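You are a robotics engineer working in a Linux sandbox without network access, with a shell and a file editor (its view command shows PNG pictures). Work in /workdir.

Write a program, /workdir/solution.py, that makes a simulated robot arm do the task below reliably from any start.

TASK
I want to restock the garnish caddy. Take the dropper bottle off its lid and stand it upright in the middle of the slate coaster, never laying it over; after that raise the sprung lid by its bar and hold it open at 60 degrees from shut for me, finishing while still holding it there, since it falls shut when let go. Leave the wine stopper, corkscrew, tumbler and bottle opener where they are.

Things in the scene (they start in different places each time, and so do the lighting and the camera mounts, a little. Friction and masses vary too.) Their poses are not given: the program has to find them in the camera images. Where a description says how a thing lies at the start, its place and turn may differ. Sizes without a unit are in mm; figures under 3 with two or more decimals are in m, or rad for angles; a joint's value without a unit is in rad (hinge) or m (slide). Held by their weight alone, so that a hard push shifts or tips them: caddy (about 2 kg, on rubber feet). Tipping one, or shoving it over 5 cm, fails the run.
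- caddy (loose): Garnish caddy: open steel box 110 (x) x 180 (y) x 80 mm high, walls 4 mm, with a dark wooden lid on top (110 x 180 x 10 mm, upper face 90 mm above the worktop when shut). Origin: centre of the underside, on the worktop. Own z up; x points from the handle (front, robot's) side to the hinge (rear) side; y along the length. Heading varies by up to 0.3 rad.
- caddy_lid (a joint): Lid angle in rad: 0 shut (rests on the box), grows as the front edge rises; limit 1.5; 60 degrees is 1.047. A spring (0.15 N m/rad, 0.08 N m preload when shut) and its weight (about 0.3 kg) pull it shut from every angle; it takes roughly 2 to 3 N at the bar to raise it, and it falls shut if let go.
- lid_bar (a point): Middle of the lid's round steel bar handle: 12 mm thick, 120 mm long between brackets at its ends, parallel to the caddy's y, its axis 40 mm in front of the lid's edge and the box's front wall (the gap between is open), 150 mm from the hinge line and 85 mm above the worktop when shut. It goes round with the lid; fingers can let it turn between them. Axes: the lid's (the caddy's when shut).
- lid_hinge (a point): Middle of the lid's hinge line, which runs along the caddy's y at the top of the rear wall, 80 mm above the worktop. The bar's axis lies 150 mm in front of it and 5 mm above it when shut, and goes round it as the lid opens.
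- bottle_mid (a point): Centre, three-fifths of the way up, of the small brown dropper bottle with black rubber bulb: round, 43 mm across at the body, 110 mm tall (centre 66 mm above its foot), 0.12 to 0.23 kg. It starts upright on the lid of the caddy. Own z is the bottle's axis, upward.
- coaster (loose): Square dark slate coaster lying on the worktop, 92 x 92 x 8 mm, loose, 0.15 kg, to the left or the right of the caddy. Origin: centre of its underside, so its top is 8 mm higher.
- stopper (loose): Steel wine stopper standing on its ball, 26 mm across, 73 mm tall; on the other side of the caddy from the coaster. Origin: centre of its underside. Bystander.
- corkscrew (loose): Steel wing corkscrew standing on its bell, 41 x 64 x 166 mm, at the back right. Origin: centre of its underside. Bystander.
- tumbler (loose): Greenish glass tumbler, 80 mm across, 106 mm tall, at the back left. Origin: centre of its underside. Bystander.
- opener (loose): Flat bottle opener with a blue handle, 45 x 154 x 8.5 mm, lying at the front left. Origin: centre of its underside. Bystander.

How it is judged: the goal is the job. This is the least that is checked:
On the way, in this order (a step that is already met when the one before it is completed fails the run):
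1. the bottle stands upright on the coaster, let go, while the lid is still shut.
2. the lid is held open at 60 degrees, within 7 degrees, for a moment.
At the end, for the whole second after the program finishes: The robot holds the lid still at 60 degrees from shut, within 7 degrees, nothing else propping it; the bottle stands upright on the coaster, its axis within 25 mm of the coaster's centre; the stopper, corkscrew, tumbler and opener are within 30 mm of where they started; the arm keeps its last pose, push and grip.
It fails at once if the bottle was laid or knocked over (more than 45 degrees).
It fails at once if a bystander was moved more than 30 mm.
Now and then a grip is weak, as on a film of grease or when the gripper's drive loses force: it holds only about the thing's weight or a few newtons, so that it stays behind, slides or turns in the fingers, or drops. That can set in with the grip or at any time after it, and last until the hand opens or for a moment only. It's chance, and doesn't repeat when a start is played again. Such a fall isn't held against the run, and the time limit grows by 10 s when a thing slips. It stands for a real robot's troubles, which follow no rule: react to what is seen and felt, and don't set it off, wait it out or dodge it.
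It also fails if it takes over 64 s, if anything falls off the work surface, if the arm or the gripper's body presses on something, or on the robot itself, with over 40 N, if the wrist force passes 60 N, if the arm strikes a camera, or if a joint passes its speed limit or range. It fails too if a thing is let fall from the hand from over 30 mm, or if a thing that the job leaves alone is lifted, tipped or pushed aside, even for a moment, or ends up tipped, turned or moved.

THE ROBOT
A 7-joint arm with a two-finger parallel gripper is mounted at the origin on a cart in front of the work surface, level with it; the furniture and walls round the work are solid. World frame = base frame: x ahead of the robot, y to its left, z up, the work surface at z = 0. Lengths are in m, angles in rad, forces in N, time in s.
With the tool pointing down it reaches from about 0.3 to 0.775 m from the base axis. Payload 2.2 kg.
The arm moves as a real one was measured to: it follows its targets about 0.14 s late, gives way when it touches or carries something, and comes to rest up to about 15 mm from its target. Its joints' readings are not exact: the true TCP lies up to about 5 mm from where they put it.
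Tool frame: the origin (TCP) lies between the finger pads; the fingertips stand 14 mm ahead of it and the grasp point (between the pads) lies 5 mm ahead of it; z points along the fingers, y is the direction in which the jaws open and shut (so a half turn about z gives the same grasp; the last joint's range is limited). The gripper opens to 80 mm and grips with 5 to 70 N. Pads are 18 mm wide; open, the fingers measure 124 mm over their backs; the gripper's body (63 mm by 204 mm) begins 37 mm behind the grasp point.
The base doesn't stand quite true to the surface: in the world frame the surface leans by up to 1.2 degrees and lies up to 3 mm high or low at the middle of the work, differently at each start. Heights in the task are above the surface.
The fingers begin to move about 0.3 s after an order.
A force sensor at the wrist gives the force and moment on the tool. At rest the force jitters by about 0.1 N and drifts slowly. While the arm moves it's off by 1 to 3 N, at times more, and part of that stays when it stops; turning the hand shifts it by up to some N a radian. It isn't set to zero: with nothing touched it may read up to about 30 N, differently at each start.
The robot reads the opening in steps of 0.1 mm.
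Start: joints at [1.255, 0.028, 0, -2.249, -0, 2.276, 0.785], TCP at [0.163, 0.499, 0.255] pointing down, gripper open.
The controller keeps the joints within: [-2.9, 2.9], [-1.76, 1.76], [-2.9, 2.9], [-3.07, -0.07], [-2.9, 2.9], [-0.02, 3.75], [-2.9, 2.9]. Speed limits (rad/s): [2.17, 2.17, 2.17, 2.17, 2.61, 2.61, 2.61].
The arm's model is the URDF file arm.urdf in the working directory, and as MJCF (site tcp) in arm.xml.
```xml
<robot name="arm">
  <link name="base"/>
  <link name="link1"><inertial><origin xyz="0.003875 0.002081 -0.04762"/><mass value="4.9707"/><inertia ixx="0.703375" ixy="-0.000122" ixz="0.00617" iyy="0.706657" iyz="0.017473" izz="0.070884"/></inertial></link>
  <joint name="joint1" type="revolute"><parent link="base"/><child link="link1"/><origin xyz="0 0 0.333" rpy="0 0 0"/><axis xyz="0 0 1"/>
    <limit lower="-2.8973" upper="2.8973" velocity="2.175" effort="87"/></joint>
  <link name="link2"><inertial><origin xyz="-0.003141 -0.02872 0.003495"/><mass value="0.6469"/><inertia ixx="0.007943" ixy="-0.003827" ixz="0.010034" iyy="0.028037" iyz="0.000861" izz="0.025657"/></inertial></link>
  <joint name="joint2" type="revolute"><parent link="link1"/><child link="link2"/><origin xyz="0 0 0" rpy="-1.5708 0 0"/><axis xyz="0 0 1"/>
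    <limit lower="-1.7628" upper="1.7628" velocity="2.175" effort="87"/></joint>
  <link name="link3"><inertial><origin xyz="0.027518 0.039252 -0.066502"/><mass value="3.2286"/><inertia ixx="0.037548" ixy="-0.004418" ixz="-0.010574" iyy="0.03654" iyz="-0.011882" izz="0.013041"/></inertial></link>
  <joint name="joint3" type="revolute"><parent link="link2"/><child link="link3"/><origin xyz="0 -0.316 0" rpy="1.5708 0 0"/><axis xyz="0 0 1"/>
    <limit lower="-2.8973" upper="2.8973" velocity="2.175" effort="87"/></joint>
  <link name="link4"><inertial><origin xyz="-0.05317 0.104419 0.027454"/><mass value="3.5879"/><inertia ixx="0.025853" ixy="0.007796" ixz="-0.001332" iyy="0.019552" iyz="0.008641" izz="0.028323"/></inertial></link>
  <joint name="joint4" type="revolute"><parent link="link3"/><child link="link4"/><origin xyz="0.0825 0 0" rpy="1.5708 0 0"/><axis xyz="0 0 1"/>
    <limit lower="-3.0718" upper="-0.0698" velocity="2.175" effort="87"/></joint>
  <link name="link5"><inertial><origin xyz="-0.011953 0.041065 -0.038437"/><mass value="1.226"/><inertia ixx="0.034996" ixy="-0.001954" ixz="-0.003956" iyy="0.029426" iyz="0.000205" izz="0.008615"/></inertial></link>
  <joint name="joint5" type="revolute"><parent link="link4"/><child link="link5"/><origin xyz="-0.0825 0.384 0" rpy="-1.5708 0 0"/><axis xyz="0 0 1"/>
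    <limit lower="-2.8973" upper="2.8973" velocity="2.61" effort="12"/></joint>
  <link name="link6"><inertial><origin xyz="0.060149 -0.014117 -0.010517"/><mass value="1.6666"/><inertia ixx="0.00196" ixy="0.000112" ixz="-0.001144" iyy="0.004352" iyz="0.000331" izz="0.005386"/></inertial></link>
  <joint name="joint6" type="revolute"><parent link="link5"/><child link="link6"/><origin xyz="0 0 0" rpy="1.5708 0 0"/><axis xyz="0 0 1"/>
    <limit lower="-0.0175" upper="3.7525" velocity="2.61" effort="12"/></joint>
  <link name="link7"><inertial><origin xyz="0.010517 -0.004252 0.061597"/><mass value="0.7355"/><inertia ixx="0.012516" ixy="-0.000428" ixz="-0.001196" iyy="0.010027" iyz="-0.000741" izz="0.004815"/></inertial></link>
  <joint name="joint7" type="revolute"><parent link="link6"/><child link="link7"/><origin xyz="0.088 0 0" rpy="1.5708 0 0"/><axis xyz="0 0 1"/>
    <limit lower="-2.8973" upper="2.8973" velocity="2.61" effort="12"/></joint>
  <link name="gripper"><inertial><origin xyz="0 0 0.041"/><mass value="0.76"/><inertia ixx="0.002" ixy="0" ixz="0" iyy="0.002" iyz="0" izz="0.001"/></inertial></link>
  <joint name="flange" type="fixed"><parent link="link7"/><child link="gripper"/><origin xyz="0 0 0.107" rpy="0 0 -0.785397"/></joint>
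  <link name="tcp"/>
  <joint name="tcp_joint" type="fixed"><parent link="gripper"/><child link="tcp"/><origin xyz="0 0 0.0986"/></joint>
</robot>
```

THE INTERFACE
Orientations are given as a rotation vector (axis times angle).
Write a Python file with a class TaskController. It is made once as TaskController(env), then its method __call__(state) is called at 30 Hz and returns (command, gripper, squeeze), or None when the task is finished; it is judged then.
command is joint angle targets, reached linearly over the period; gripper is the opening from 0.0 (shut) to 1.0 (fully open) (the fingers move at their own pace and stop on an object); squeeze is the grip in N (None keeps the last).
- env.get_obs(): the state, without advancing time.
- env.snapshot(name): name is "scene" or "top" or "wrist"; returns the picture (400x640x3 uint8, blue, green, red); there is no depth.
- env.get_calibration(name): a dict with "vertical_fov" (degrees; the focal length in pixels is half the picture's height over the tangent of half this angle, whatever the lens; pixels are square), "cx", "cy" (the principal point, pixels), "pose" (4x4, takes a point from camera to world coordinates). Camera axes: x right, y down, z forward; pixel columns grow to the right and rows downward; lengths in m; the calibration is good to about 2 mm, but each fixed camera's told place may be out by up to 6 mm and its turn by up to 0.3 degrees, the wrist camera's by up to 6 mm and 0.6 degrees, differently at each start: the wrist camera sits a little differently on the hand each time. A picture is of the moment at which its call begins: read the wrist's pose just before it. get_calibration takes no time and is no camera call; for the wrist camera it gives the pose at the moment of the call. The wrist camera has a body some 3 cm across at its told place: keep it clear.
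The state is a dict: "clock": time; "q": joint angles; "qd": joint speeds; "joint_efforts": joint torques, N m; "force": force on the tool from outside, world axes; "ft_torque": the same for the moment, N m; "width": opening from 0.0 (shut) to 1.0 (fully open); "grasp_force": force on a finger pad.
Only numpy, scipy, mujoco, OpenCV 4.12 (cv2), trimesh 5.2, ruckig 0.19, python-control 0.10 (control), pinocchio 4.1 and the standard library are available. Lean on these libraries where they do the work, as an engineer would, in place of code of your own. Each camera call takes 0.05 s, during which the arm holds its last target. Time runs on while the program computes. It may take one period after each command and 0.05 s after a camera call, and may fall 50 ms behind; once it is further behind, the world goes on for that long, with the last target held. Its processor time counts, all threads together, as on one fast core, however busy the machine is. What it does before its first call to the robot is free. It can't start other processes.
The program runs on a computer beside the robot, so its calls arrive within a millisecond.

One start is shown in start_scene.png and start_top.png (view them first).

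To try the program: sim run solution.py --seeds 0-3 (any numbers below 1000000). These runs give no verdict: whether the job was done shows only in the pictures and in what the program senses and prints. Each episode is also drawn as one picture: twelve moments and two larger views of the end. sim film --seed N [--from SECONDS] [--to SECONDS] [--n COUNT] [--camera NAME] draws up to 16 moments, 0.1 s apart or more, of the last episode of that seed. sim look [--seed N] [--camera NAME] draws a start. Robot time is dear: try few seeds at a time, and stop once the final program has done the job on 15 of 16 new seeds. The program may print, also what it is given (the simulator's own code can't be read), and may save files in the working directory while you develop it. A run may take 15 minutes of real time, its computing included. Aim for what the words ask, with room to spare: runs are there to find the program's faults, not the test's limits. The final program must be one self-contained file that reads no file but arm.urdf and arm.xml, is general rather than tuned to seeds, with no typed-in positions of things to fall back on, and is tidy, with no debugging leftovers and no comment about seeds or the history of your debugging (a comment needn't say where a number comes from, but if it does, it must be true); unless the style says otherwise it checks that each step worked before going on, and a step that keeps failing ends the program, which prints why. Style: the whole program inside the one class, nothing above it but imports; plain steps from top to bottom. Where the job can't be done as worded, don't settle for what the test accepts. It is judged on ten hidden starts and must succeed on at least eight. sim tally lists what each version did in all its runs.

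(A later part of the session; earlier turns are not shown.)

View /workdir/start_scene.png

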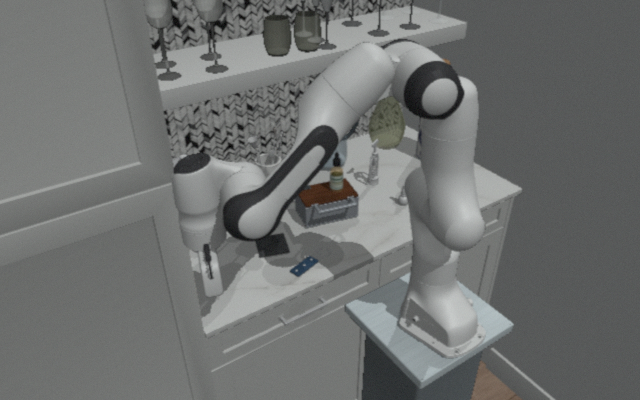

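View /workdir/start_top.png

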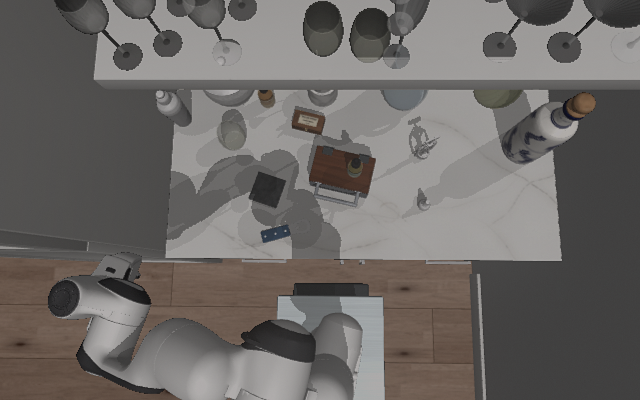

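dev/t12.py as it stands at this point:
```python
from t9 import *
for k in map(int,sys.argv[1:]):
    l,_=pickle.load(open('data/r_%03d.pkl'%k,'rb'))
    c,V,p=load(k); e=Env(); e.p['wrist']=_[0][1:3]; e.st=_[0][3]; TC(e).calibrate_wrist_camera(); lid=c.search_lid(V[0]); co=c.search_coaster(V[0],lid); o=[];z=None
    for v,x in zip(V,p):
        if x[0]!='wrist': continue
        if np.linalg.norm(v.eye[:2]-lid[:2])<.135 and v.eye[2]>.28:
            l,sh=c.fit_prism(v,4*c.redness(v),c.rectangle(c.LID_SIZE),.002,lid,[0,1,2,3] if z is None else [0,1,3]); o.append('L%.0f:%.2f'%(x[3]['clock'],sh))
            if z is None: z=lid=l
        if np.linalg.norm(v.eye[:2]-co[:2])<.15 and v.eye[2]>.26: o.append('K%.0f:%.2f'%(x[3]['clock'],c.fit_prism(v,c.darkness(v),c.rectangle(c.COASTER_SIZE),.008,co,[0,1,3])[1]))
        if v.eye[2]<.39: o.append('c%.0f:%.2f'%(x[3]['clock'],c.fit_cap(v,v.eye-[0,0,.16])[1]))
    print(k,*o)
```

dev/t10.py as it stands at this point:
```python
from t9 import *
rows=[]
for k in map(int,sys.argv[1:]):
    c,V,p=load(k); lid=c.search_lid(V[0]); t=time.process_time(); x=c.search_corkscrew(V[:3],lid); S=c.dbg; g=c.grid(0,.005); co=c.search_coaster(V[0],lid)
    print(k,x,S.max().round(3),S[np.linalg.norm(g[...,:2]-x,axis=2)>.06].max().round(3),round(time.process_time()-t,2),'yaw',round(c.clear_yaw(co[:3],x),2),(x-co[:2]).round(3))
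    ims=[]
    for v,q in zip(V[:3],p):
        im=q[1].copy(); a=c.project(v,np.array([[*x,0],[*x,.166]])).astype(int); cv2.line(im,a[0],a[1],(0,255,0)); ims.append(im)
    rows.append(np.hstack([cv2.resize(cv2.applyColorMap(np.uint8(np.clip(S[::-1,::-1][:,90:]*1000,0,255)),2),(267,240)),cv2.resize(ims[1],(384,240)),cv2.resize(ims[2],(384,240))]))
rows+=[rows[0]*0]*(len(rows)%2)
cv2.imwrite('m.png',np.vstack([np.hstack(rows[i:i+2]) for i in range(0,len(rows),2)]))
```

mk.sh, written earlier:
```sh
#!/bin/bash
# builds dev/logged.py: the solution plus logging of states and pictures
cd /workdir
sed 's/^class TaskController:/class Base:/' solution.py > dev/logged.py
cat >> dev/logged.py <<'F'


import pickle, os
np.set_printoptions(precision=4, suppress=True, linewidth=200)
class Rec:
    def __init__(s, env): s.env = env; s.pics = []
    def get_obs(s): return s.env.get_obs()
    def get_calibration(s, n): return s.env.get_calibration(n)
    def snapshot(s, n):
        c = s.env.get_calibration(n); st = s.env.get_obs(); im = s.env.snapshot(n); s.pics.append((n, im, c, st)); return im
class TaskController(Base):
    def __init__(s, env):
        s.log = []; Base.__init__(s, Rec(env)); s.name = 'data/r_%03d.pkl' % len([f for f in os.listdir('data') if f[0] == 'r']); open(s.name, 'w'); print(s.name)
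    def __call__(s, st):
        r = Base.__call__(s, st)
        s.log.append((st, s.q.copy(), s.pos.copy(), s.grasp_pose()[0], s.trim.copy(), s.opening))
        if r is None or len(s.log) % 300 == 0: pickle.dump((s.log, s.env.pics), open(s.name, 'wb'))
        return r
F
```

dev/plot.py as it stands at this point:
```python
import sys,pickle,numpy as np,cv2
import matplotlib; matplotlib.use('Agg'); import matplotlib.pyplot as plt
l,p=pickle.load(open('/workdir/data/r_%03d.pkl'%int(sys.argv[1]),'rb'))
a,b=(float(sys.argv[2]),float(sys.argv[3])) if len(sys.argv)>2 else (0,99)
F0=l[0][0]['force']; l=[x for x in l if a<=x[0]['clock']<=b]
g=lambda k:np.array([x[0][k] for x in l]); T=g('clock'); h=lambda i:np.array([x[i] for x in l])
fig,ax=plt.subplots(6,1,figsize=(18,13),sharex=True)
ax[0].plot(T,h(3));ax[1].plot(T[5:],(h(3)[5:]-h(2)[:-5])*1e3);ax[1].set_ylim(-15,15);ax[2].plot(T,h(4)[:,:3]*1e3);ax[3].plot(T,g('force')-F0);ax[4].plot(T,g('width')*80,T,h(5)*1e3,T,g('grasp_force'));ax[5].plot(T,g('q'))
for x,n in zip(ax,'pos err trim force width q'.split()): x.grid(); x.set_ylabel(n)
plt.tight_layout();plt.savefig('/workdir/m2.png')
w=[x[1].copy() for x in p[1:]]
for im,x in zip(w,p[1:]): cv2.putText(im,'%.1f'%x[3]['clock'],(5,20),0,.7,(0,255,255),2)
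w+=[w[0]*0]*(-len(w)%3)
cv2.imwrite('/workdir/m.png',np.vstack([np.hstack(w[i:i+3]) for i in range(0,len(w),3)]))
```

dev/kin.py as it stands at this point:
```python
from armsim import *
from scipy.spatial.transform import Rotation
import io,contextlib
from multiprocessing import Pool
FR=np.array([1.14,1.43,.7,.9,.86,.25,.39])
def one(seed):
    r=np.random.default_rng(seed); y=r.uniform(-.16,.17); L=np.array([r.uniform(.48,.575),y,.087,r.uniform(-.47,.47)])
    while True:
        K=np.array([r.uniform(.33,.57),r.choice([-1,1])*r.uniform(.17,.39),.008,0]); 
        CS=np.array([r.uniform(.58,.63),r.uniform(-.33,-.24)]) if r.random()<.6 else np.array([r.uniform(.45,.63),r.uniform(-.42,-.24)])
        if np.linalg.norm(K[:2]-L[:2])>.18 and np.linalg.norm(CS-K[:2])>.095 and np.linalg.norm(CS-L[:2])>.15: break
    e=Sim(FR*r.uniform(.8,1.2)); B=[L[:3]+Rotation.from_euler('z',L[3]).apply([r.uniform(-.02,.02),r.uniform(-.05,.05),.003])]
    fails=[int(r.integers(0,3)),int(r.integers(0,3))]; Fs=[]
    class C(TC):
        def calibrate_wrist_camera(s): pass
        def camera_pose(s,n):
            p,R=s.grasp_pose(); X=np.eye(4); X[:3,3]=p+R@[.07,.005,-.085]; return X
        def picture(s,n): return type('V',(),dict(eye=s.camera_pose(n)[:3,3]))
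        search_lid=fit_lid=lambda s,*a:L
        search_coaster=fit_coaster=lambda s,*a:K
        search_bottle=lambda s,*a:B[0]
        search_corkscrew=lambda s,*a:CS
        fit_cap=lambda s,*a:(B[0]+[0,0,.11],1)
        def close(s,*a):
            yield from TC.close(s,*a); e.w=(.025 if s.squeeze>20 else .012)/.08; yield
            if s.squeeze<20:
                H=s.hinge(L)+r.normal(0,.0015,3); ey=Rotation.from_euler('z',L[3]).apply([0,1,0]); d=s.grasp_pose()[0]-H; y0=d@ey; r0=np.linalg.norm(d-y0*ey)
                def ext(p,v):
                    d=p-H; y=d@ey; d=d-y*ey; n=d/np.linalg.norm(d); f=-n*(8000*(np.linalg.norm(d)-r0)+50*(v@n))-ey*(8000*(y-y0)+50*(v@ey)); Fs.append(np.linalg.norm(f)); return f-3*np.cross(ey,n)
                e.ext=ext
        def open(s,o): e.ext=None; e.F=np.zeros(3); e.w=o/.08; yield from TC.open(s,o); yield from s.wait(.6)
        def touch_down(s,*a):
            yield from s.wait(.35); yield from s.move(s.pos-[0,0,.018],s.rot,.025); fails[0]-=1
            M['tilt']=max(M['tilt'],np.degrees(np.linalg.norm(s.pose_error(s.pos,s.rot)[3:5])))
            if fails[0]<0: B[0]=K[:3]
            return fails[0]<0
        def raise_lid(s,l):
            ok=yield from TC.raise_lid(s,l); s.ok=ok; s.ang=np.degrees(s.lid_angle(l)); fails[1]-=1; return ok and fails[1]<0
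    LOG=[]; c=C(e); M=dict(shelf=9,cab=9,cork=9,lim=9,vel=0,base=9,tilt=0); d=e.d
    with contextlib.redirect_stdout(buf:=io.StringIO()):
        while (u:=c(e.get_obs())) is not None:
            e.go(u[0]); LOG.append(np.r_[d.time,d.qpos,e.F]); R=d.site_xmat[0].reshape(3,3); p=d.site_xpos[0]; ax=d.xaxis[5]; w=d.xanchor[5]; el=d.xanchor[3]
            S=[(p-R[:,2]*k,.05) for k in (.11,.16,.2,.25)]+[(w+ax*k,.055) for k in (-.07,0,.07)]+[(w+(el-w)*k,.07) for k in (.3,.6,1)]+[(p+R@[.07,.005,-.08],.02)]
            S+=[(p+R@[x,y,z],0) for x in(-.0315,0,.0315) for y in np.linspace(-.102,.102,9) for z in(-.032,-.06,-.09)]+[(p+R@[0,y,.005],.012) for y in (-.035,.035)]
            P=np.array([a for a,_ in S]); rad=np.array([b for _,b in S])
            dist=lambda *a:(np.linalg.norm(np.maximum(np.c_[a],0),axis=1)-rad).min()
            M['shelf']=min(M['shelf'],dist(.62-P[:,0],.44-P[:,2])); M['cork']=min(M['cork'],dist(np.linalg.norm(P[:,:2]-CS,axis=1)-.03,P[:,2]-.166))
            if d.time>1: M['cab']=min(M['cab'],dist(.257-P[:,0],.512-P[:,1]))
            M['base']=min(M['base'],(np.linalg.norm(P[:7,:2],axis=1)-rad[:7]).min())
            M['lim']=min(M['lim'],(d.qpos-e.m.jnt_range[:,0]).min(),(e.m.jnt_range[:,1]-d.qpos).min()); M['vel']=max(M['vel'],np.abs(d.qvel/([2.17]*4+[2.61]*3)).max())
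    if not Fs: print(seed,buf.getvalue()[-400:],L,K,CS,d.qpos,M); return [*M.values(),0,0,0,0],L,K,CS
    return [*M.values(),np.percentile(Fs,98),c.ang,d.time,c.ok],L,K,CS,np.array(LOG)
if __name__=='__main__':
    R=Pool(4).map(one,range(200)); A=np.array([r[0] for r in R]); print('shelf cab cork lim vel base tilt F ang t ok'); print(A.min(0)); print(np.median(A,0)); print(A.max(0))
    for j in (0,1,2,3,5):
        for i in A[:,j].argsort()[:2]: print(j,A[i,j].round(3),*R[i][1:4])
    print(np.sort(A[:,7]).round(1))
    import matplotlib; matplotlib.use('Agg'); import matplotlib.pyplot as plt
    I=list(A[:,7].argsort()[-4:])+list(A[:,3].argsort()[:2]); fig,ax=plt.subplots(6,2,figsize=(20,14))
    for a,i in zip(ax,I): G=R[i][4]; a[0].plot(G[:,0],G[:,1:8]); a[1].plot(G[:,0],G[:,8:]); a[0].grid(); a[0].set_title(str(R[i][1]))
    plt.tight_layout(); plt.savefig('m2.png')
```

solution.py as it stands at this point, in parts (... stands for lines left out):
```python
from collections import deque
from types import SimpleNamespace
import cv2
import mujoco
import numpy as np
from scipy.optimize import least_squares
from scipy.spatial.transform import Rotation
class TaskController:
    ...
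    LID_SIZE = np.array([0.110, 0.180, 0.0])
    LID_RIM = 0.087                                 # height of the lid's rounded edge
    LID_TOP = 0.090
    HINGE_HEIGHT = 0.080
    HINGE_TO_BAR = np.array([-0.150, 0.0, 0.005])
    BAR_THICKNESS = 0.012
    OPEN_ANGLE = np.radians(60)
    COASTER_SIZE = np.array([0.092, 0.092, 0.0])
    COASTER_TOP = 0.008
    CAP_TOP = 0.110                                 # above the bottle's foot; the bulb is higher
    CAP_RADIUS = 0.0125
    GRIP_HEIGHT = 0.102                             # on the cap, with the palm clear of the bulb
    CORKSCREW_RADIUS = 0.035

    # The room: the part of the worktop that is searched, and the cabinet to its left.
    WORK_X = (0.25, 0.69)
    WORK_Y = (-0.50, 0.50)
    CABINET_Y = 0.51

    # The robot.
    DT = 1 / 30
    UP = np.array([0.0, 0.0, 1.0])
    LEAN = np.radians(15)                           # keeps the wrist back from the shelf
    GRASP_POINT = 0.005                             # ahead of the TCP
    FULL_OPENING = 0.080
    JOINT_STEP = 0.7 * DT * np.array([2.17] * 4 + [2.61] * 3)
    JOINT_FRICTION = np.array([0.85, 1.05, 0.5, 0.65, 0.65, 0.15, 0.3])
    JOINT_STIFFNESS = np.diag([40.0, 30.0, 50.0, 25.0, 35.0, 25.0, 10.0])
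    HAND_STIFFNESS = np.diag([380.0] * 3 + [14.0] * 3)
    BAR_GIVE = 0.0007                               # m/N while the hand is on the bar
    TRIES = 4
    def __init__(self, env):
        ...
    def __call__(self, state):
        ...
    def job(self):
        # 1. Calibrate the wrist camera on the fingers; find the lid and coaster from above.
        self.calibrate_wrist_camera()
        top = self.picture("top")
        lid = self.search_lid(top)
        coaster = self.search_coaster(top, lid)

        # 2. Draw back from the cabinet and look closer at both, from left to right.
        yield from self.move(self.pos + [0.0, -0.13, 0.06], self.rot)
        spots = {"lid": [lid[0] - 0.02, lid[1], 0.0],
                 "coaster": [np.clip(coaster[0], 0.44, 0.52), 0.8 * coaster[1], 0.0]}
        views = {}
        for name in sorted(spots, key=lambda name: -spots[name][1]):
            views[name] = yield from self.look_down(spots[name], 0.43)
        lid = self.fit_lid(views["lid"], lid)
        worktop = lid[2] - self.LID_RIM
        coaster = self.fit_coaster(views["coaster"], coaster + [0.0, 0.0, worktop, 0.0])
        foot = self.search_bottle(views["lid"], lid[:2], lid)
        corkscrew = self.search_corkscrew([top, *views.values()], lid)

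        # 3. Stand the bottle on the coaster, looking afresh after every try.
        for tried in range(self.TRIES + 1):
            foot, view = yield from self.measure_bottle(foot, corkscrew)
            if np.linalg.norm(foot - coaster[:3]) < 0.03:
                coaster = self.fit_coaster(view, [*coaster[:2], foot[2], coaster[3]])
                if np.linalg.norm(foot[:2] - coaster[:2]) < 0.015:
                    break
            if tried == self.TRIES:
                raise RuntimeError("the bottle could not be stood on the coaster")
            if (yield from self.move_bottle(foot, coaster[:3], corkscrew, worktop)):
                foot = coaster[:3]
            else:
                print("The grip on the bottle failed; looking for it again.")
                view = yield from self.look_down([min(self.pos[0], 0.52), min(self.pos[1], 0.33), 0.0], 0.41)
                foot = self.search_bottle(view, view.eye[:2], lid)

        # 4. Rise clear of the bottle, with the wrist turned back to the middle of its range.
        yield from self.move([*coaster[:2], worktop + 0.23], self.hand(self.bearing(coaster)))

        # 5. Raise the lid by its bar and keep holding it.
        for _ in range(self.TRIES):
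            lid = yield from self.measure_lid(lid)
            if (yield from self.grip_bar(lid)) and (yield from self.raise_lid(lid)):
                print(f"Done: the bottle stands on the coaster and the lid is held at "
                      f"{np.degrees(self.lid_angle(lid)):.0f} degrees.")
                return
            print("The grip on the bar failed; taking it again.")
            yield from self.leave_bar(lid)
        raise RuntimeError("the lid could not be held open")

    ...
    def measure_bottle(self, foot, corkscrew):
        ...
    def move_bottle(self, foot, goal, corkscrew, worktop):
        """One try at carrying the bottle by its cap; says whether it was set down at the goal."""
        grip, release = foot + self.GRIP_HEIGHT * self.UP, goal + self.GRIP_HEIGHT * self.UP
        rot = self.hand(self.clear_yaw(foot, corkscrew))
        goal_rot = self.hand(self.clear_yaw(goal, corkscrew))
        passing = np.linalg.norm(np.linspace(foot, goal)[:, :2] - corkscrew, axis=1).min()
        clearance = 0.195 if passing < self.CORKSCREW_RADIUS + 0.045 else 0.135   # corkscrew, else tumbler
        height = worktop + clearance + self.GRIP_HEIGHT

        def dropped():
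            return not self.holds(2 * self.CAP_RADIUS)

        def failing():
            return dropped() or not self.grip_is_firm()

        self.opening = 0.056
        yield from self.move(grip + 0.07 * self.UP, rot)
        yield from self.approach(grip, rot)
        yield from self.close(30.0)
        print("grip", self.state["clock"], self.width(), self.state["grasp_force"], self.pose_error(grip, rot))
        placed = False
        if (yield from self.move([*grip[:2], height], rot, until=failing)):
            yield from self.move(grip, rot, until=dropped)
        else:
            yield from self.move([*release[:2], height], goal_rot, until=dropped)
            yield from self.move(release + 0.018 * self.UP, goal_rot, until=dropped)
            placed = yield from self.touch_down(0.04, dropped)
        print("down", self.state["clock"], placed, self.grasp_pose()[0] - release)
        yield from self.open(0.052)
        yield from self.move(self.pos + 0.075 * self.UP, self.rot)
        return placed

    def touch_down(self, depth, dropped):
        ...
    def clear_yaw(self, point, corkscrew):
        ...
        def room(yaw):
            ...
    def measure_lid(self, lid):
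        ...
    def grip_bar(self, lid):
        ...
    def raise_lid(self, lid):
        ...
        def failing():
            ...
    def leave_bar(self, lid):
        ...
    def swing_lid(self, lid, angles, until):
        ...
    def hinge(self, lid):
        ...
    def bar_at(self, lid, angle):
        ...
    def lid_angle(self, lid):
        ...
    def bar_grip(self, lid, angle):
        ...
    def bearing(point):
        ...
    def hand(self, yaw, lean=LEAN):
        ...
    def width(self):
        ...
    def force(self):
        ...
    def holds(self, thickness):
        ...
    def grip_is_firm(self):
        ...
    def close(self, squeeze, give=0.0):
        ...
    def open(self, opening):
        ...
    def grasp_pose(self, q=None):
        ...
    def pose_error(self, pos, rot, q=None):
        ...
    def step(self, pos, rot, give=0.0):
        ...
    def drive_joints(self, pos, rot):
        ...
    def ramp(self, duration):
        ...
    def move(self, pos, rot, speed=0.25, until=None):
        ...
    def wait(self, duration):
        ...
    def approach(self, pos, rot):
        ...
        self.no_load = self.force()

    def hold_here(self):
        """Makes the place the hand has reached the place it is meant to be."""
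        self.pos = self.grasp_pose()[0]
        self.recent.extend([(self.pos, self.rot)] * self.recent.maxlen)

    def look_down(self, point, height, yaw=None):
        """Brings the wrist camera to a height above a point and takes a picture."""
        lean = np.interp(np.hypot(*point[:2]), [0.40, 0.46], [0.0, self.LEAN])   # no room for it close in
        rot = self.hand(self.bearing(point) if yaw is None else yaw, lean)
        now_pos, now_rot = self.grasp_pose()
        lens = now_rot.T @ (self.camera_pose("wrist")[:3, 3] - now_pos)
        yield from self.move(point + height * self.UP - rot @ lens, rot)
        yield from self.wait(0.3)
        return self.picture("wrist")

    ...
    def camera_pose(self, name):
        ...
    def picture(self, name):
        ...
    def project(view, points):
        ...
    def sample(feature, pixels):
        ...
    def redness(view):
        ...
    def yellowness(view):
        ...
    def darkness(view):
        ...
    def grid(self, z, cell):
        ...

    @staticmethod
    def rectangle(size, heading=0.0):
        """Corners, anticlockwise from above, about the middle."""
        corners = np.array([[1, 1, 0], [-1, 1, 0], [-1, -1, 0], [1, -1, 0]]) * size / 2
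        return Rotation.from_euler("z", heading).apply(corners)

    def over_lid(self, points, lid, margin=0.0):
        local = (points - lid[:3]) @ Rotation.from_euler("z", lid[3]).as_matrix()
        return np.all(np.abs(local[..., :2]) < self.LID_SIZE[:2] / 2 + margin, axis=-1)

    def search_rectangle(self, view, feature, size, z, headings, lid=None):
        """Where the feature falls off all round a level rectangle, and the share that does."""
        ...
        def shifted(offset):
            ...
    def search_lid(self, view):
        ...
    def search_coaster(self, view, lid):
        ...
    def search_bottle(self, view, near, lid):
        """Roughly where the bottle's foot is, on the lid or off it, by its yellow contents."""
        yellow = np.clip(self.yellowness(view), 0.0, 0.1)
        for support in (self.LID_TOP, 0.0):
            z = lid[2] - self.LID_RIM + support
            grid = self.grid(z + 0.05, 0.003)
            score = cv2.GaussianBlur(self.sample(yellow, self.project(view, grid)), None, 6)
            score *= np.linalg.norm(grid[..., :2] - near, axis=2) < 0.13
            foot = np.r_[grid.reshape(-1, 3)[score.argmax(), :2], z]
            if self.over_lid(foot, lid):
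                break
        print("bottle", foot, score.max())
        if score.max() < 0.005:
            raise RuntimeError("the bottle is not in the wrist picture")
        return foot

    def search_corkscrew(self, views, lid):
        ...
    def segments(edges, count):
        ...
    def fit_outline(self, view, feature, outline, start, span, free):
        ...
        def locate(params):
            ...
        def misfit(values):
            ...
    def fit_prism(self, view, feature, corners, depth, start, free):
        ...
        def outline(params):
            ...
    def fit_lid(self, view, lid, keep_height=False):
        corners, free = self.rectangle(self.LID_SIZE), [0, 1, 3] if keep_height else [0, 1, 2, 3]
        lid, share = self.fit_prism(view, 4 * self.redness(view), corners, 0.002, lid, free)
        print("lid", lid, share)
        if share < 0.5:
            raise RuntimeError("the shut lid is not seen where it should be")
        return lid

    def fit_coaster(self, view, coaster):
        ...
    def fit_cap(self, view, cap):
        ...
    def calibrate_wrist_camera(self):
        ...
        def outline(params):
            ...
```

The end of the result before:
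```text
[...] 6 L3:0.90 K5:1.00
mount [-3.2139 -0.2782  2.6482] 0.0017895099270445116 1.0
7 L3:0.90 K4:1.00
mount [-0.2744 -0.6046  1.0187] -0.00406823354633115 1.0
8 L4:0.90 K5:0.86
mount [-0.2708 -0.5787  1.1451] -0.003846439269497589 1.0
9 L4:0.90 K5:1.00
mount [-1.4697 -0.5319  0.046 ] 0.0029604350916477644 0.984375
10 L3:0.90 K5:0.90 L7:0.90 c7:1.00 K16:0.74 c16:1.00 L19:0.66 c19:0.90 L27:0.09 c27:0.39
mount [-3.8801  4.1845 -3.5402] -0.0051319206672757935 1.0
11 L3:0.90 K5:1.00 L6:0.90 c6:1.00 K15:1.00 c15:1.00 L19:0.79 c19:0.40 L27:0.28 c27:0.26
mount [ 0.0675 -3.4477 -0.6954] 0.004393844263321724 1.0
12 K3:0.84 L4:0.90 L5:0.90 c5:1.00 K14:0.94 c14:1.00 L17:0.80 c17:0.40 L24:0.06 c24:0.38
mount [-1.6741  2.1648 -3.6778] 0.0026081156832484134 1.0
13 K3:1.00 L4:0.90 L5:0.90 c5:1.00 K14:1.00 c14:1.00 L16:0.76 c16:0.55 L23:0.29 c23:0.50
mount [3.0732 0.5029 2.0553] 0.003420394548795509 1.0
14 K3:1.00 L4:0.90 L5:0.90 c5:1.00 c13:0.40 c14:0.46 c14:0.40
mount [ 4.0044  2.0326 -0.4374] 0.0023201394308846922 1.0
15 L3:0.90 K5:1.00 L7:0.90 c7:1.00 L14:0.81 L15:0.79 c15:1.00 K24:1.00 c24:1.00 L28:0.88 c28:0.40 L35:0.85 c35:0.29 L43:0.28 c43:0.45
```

```bash
cd /workdir; python3 - <<'E'
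import re
s=open('solution.py').read()
def rep(a,b):
    global s
    assert s.count(a)==1,(a,s.count(a)); s=s.replace(a,b)
s=''.join(l for l in s.splitlines(True) if not re.match(r'\s*(print\("(cap|grip|down|bar|end|bottle|lid|coaster|mount)"|self\.dbg)',l))
rep('''        spots = {"lid": [lid[0] - 0.02, lid[1], 0.0],
                 "coaster": [np.clip(coaster[0], 0.44, 0.52), 0.8 * coaster[1], 0.0]}
        views = {}
        for name in sorted(spots, key=lambda name: -spots[name][1]):
            views[name] = yield from self.look_down(spots[name], 0.43)
        lid = self.fit_lid(views["lid"], lid)
''','''        if coaster[1] > lid[1]:
            coaster_view = yield from self.survey(coaster)
            lid_view = yield from self.survey(lid)
        else:
            lid_view = yield from self.survey(lid)
            coaster_view = yield from self.survey(coaster)
        lid = self.fit_lid(lid_view, lid)
''')
rep('views["coaster"]','coaster_view'); rep('views["lid"]','lid_view'); rep('[top, *views.values()]','[top, lid_view, coaster_view]')
rep('''                view = yield from self.look_down([min(self.pos[0], 0.52), min(self.pos[1], 0.33), 0.0], 0.41)
                foot = self.search_bottle(view, view.eye[:2], lid)
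''','''                lost_at = self.pos[:2]
                view = yield from self.survey(lost_at)
                foot = self.search_bottle(view, lost_at, lid)
''')
rep('''    def look_down(self, point, height, yaw=None):
''','''    def survey(self, point):
        """A wide picture from high above a point, or as near as the shelf and cabinet allow."""
        spot = np.r_[np.clip(point[:2], (0.44, -0.29), (0.52, 0.29)), 0.0]
        return (yield from self.look_down(spot, 0.43, self.bearing(spot)))

    def look_down(self, point, height, yaw):
''')
rep("self.hand(self.bearing(point) if yaw is None else yaw, lean)","self.hand(yaw, lean)")
rep("            if self.over_lid(foot, lid):","            if self.over_lid(foot, lid, 0.01):")
rep("def over_lid(self, points, lid, margin=0.0)","def over_lid(self, points, lid, margin)")
rep("        if share < 0.5:\n","        if share < 0.4:\n")
rep('''        clearance = 0.195 if passing < self.CORKSCREW_RADIUS + 0.045 else 0.135   # corkscrew, else tumbler
        height = worktop + clearance + self.GRIP_HEIGHT
''','''        tallest = self.CORKSCREW_HEIGHT if passing < self.CORKSCREW_RADIUS + 0.045 else self.TUMBLER_HEIGHT
        height = worktop + tallest + 0.028 + self.GRIP_HEIGHT
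''')
rep("    CORKSCREW_RADIUS = 0.035\n","    CORKSCREW_RADIUS = 0.035\n    CORKSCREW_HEIGHT = 0.166\n    TUMBLER_HEIGHT = 0.106\n")
rep('''            yield from self.move(grip, rot, until=dropped)
''','''            yield from self.move(grip, rot, until=dropped)      # a weak grip: put it back
''')
open('solution.py','w').write(s)
E
cat solution.py | sed -n 1,260p; (cd dev; sed -i 's/range(200)/range(100)/' kin.py; OMP_NUM_THREADS=1 python3 kin.py 2>&1 | head -4); dev/mk.sh; sim run dev/logged.py --seeds 44,33,57
```

```text
from collections import deque
from types import SimpleNamespace

import cv2
import mujoco
import numpy as np
from scipy.optimize import least_squares
from scipy.spatial.transform import Rotation


class TaskController:
    """Stands the dropper bottle on the coaster, then holds the caddy's lid open.

    job() is the plan. It and every step that moves the robot are generators that
    yield once per control period. Units are m, rad, N and s. The lid and the coaster
    are each held as (x, y, z, heading) of the middle of their upper outline.
    """

    # The things.
    LID_SIZE = np.array([0.110, 0.180, 0.0])
    LID_RIM = 0.087                                 # height of the lid's rounded edge
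    LID_TOP = 0.090
    HINGE_HEIGHT = 0.080
    HINGE_TO_BAR = np.array([-0.150, 0.0, 0.005])
    BAR_THICKNESS = 0.012
    OPEN_ANGLE = np.radians(60)
    COASTER_SIZE = np.array([0.092, 0.092, 0.0])
    COASTER_TOP = 0.008
    CAP_TOP = 0.110                                 # above the bottle's foot; the bulb is higher
    CAP_RADIUS = 0.0125
    GRIP_HEIGHT = 0.102                             # on the cap, with the palm clear of the bulb
    CORKSCREW_RADIUS = 0.035
    CORKSCREW_HEIGHT = 0.166
    TUMBLER_HEIGHT = 0.106

    # The room: the part of the worktop that is searched, and the cabinet to its left.
    WORK_X = (0.25, 0.69)
    WORK_Y = (-0.50, 0.50)
    CABINET_Y = 0.51

    # The robot.
    DT = 1 / 30
    UP = np.array([0.0, 0.0, 1.0])
    LEAN = np.radians(15)                           # keeps the wrist back from the shelf
    GRASP_POINT = 0.005                             # ahead of the TCP
    FULL_OPENING = 0.080
    JOINT_STEP = 0.7 * DT * np.array([2.17] * 4 + [2.61] * 3)
    JOINT_FRICTION = np.array([0.85, 1.05, 0.5, 0.65, 0.65, 0.15, 0.3])
    JOINT_STIFFNESS = np.diag([40.0, 30.0, 50.0, 25.0, 35.0, 25.0, 10.0])
    HAND_STIFFNESS = np.diag([380.0] * 3 + [14.0] * 3)
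    BAR_GIVE = 0.0007                               # m/N while the hand is on the bar
    TRIES = 4

    def __init__(self, env):
        self.env = env
        self.model = mujoco.MjModel.from_xml_path("arm.xml")
        self.data = mujoco.MjData(self.model)
        self.state = env.get_obs()
        self.q = self.command = np.array(self.state["q"])
        self.pos, self.rot = self.grasp_pose()      # where the hand is meant to be
        self.recent = deque([(self.pos, self.rot)], maxlen=4)
        self.trim = np.zeros(6)
        self.sliding = np.zeros(7)
        self.forces = deque(maxlen=4)
        self.no_load = np.zeros(3)
        self.opening, self.squeeze = self.FULL_OPENING, 20.0
        self.mount_fix = np.eye(4)
        self.steps = self.job()

    def __call__(self, state):
        self.state = state
        self.forces.append(np.array(state["force"]))
        try:
            next(self.steps)
        except StopIteration:
            return None
        except RuntimeError as why:
            print(f"Stopped: {why}.")
            return None
        return self.command, self.opening / self.FULL_OPENING, self.squeeze

    # ------------------------------------------------------------------ the plan

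    def job(self):
        # 1. Calibrate the wrist camera on the fingers; find the lid and coaster from above.
        self.calibrate_wrist_camera()
        top = self.picture("top")
        lid = self.search_lid(top)
        coaster = self.search_coaster(top, lid)

        # 2. Draw back from the cabinet and look closer at both, from left to right.
        yield from self.move(self.pos + [0.0, -0.13, 0.06], self.rot)
        if coaster[1] > lid[1]:
            coaster_view = yield from self.survey(coaster)
            lid_view = yield from self.survey(lid)
        else:
            lid_view = yield from self.survey(lid)
            coaster_view = yield from self.survey(coaster)
        lid = self.fit_lid(lid_view, lid)
        worktop = lid[2] - self.LID_RIM
        coaster = self.fit_coaster(coaster_view, coaster + [0.0, 0.0, worktop, 0.0])
        foot = self.search_bottle(lid_view, lid[:2], lid)
        corkscrew = self.search_corkscrew([top, lid_view, coaster_view], lid)

        # 3. Stand the bottle on the coaster, looking afresh after every try.
        for tried in range(self.TRIES + 1):
            foot, view = yield from self.measure_bottle(foot, corkscrew)
            if np.linalg.norm(foot - coaster[:3]) < 0.03:
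                coaster = self.fit_coaster(view, [*coaster[:2], foot[2], coaster[3]])
                if np.linalg.norm(foot[:2] - coaster[:2]) < 0.015:
                    break
            if tried == self.TRIES:
                raise RuntimeError("the bottle could not be stood on the coaster")
            if (yield from self.move_bottle(foot, coaster[:3], corkscrew, worktop)):
                foot = coaster[:3]
            else:
                print("The grip on the bottle failed; looking for it again.")
                lost_at = self.pos[:2]
                view = yield from self.survey(lost_at)
                foot = self.search_bottle(view, lost_at, lid)

        # 4. Rise clear of the bottle, with the wrist turned back to the middle of its range.
        yield from self.move([*coaster[:2], worktop + 0.23], self.hand(self.bearing(coaster)))

        # 5. Raise the lid by its bar and keep holding it.
        for _ in range(self.TRIES):
            lid = yield from self.measure_lid(lid)
            if (yield from self.grip_bar(lid)) and (yield from self.raise_lid(lid)):
                print(f"Done: the bottle stands on the coaster and the lid is held at "
                      f"{np.degrees(self.lid_angle(lid)):.0f} degrees.")
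                return
            print("The grip on the bar failed; taking it again.")
            yield from self.leave_bar(lid)
        raise RuntimeError("the lid could not be held open")

    # ---------------------------------------------------------------- the bottle

    def measure_bottle(self, foot, corkscrew):
        """Looks straight down on the standing bottle; returns its foot and the picture."""
        expected = foot[2]
        for _ in range(3):
            view = yield from self.look_down(foot, self.CAP_TOP + 0.17, self.clear_yaw(foot, corkscrew))
            cap, share = self.fit_cap(view, foot + self.CAP_TOP * self.UP)
            upright = share > 0.8 and abs(cap[2] - self.CAP_TOP - expected) < 0.02
            if upright and np.linalg.norm(cap[:2] - view.eye[:2]) < 0.02:
                return cap - self.CAP_TOP * self.UP, view
            foot = np.r_[cap[:2], expected]
        raise RuntimeError("the bottle is not seen standing upright")

    def move_bottle(self, foot, goal, corkscrew, worktop):
        """One try at carrying the bottle by its cap; says whether it was set down at the goal."""
        grip, release = foot + self.GRIP_HEIGHT * self.UP, goal + self.GRIP_HEIGHT * self.UP
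        rot = self.hand(self.clear_yaw(foot, corkscrew))
        goal_rot = self.hand(self.clear_yaw(goal, corkscrew))
        passing = np.linalg.norm(np.linspace(foot, goal)[:, :2] - corkscrew, axis=1).min()
        tallest = self.CORKSCREW_HEIGHT if passing < self.CORKSCREW_RADIUS + 0.045 else self.TUMBLER_HEIGHT
        height = worktop + tallest + 0.028 + self.GRIP_HEIGHT

        def dropped():
            return not self.holds(2 * self.CAP_RADIUS)

        def failing():
            return dropped() or not self.grip_is_firm()

        self.opening = 0.056
        yield from self.move(grip + 0.07 * self.UP, rot)
        yield from self.approach(grip, rot)
        yield from self.close(30.0)
        placed = False
        if (yield from self.move([*grip[:2], height], rot, until=failing)):
            yield from self.move(grip, rot, until=dropped)      # a weak grip: put it back
        else:
            yield from self.move([*release[:2], height], goal_rot, until=dropped)
            yield from self.move(release + 0.018 * self.UP, goal_rot, until=dropped)
            placed = yield from self.touch_down(0.04, dropped)
        yield from self.open(0.052)
        yield from self.move(self.pos + 0.075 * self.UP, self.rot)
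        return placed

    def touch_down(self, depth, dropped):
        """Lowers the hand until what it holds is borne from below; says whether it is."""
        yield from self.wait(0.35)
        hanging = self.force()
        creep = 0.025 * self.DT
        for _ in range(round(depth / creep)):
            if dropped():
                return False
            yield from self.step(self.pos - creep * self.UP, self.rot)
            if (self.force() - hanging)[2] > 3.0:
                self.hold_here()
                return True
        return False

    def clear_yaw(self, point, corkscrew):
        """The hand's heading over a bottle's foot that keeps its body off the corkscrew and the
        cabinet. Over the lid it is clear of both anyway."""
        outward = self.bearing(point)
        if point[2] > self.LID_TOP / 2:
            return outward
        size, back = np.array([0.080, 0.204, 0.0]), np.array([0.018, 0.0, 0.0])

        def room(yaw):
            turn = Rotation.from_euler("z", yaw)
            local = turn.inv().apply([*(corkscrew - point[:2]), 0.0]) + back
            to_corkscrew = np.linalg.norm(np.maximum(np.abs(local) - size / 2, 0)) - self.CORKSCREW_RADIUS
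            to_cabinet = self.CABINET_Y - point[1] - turn.apply(self.rectangle(size) - back)[:, 1].max()
            return min(to_corkscrew, to_cabinet, 0.04) - 0.01 * abs(yaw - outward)

        return max(outward + np.linspace(-1.2, 1.2, 25), key=room)

    # ------------------------------------------------------------------- the lid

    def measure_lid(self, lid):
        """Hovers over the bar, with the hand turned for it, and measures the shut lid."""
        self.opening = 0.034
        bar, rot = self.bar_grip(lid, 0.0)
        yield from self.move(bar + [0.02, 0.0, 0.15], rot)
        yield from self.wait(0.3)
        return self.fit_lid(self.picture("wrist"), lid, keep_height=True)

    def grip_bar(self, lid):
        bar, rot = self.bar_grip(lid, 0.0)
        yield from self.move(bar - 0.04 * rot[:, 2], rot)
        yield from self.approach(bar, rot)
        yield from self.close(15.0, self.BAR_GIVE)
        return self.holds(self.BAR_THICKNESS)

    def raise_lid(self, lid):
        """Opens the lid; says whether it is then held at the angle with the arm at rest."""
        def failing():
            return not (self.holds(self.BAR_THICKNESS) and self.grip_is_firm())

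        angles = self.OPEN_ANGLE * np.r_[self.ramp(3.0), np.ones(20)]
        if (yield from self.swing_lid(lid, angles, until=failing)):
            return False
        for _ in range(round(0.5 / self.DT)):
            yield
        return not failing() and abs(self.lid_angle(lid) - self.OPEN_ANGLE) < np.radians(3)

    def leave_bar(self, lid):
        """Lowers the lid, if its bar is still between the fingers, and lets go."""
        angle = self.lid_angle(lid)
        yield from self.swing_lid(lid, angle * (1 - self.ramp(0.5 + 1.5 * abs(angle))),
                                  until=lambda: self.width() < self.BAR_THICKNESS / 2)
        yield from self.open(0.034)
        yield from self.move(self.pos - 0.04 * self.rot[:, 2], self.rot)

    def swing_lid(self, lid, angles, until):
        """Steers the bar round the hinge; returns True if `until` cut it short."""
        for angle in angles:
            if until():
                return True
            yield from self.step(*self.bar_grip(lid, angle), self.BAR_GIVE)
        return False

    def hinge(self, lid):
        offset = [self.LID_SIZE[0] / 2, 0.0, self.HINGE_HEIGHT - self.LID_RIM]
        return lid[:3] + Rotation.from_euler("z", lid[3]).apply(offset)

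    def bar_at(self, lid, angle):
multiprocessing.pool.RemoteTraceback: 
"""
Traceback (most recent call last):
seed 44: ran (33.78 s)
  peaks (forces smoothed over 0.04 s; joint_speed as a share of its limit): {'wrist_N': 5.34, 'joint_speed': 0.53}
  printed:
    data/r_016.pkl
    The grip on the bottle failed; looking for it again.
    Done: the bottle stands on the coaster and the lid is held at 59 degrees.
seed 33: ran (24.38 s)
  peaks (forces smoothed over 0.04 s; joint_speed as a share of its limit): {'wrist_N': 6.77, 'joint_speed': 0.59}
  printed:
    data/r_018.pkl
    Done: the bottle stands on the coaster and the lid is held at 59 degrees.
seed 57: ran (26.18 s)
  peaks (forces smoothed over 0.04 s; joint_speed as a share of its limit): {'wrist_N': 4.35, 'joint_speed': 0.68}
  printed:
    data/r_017.pkl
    Done: the bottle stands on the coaster and the lid is held at 59 degrees.
seed 33 drawn, picture: /workdir/pics/film_21_33.png
seed 44 drawn, picture: /workdir/pics/film_21_44.png
seed 57 drawn, picture: /workdir/pics/film_21_57.png
3 run
```

```bash
cd /workdir; python3 dev/plot.py 16 7 34; (cd dev; sed -i 's/fit_lid=lambda s,\*a:/fit_lid=lambda s,*a,**k:/' kin.py; sed -i "s/plt.savefig('m2.png')/plt.savefig('m4.png')/" kin.py; OMP_NUM_THREADS=1 python3 kin.py 2>&1 | head -4; python3 t12.py 16 17 18; python3 t10.py 16 17 18 2>&1 | tail -3); python3 - <<'E'
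import pickle,numpy as np
for k in (16,17,18):
    l,p=pickle.load(open('/workdir/data/r_%03d.pkl'%k,'rb')); i=max(j for j,x in enumerate(l) if x[5]>0)
    print(k,(np.mean([x[0]['force'] for x in l[-8:]],0)-np.mean([x[0]['force'] for x in l[i-6:i]],0)).round(1),l[-1][0]['width']*80,np.ptp([x[3] for x in l[-15:]],axis=0)*1e3)
E
```

View /workdir/m2.png

```text
shelf cab cork lim vel base tilt F ang t ok
[ 0.0304  0.0401  0.0299  0.1431  0.4206  0.1552  0.0037  2.3751 58.8442 20.7333  1.    ]
[ 0.0638  0.0833  0.1253  0.2647  0.5362  0.2121  0.0422  7.4832 59.0196 45.3833  1.    ]
[ 0.1131  0.0856  0.4063  0.4954  0.7269  0.257   0.077  10.4869 59.2155 68.6333  1.    ]
16 L4:0.94 K5:0.99 L6:0.90 c6:1.00 L11:0.90 L12:0.90 c12:1.00 K21:1.00 c21:1.00 L25:0.57 c25:0.39
17 L3:0.90 K4:1.00 L6:0.90 c6:1.00 K14:1.00 c14:1.00 L17:0.76 c17:0.34
18 K3:1.00 L4:0.90 L5:0.90 c5:1.00 K13:1.00 c13:1.00 L16:0.82 K16:0.53 c16:0.26
    c,V,p=load(k); lid=c.search_lid(V[0]); t=time.process_time(); x=c.search_corkscrew(V[:3],lid); S=c.dbg; g=c.grid(0,.005); co=c.search_coaster(V[0],lid)
                                                                                                     ^^^^^
AttributeError: 'TaskController' object has no attribute 'dbg'
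16 [-1.8 -1.5 -2.7] 11.464347826086955 [0.02248671 0.02162976 0.01482462]
17 [-2.6  2.  -1.3] 11.464347826086955 [0.04032552 0.02301476 0.02450508]
18 [-1.7  0.8 -4.1] 11.464347826086955 [0.16204286 0.0252574  0.09867158]
```

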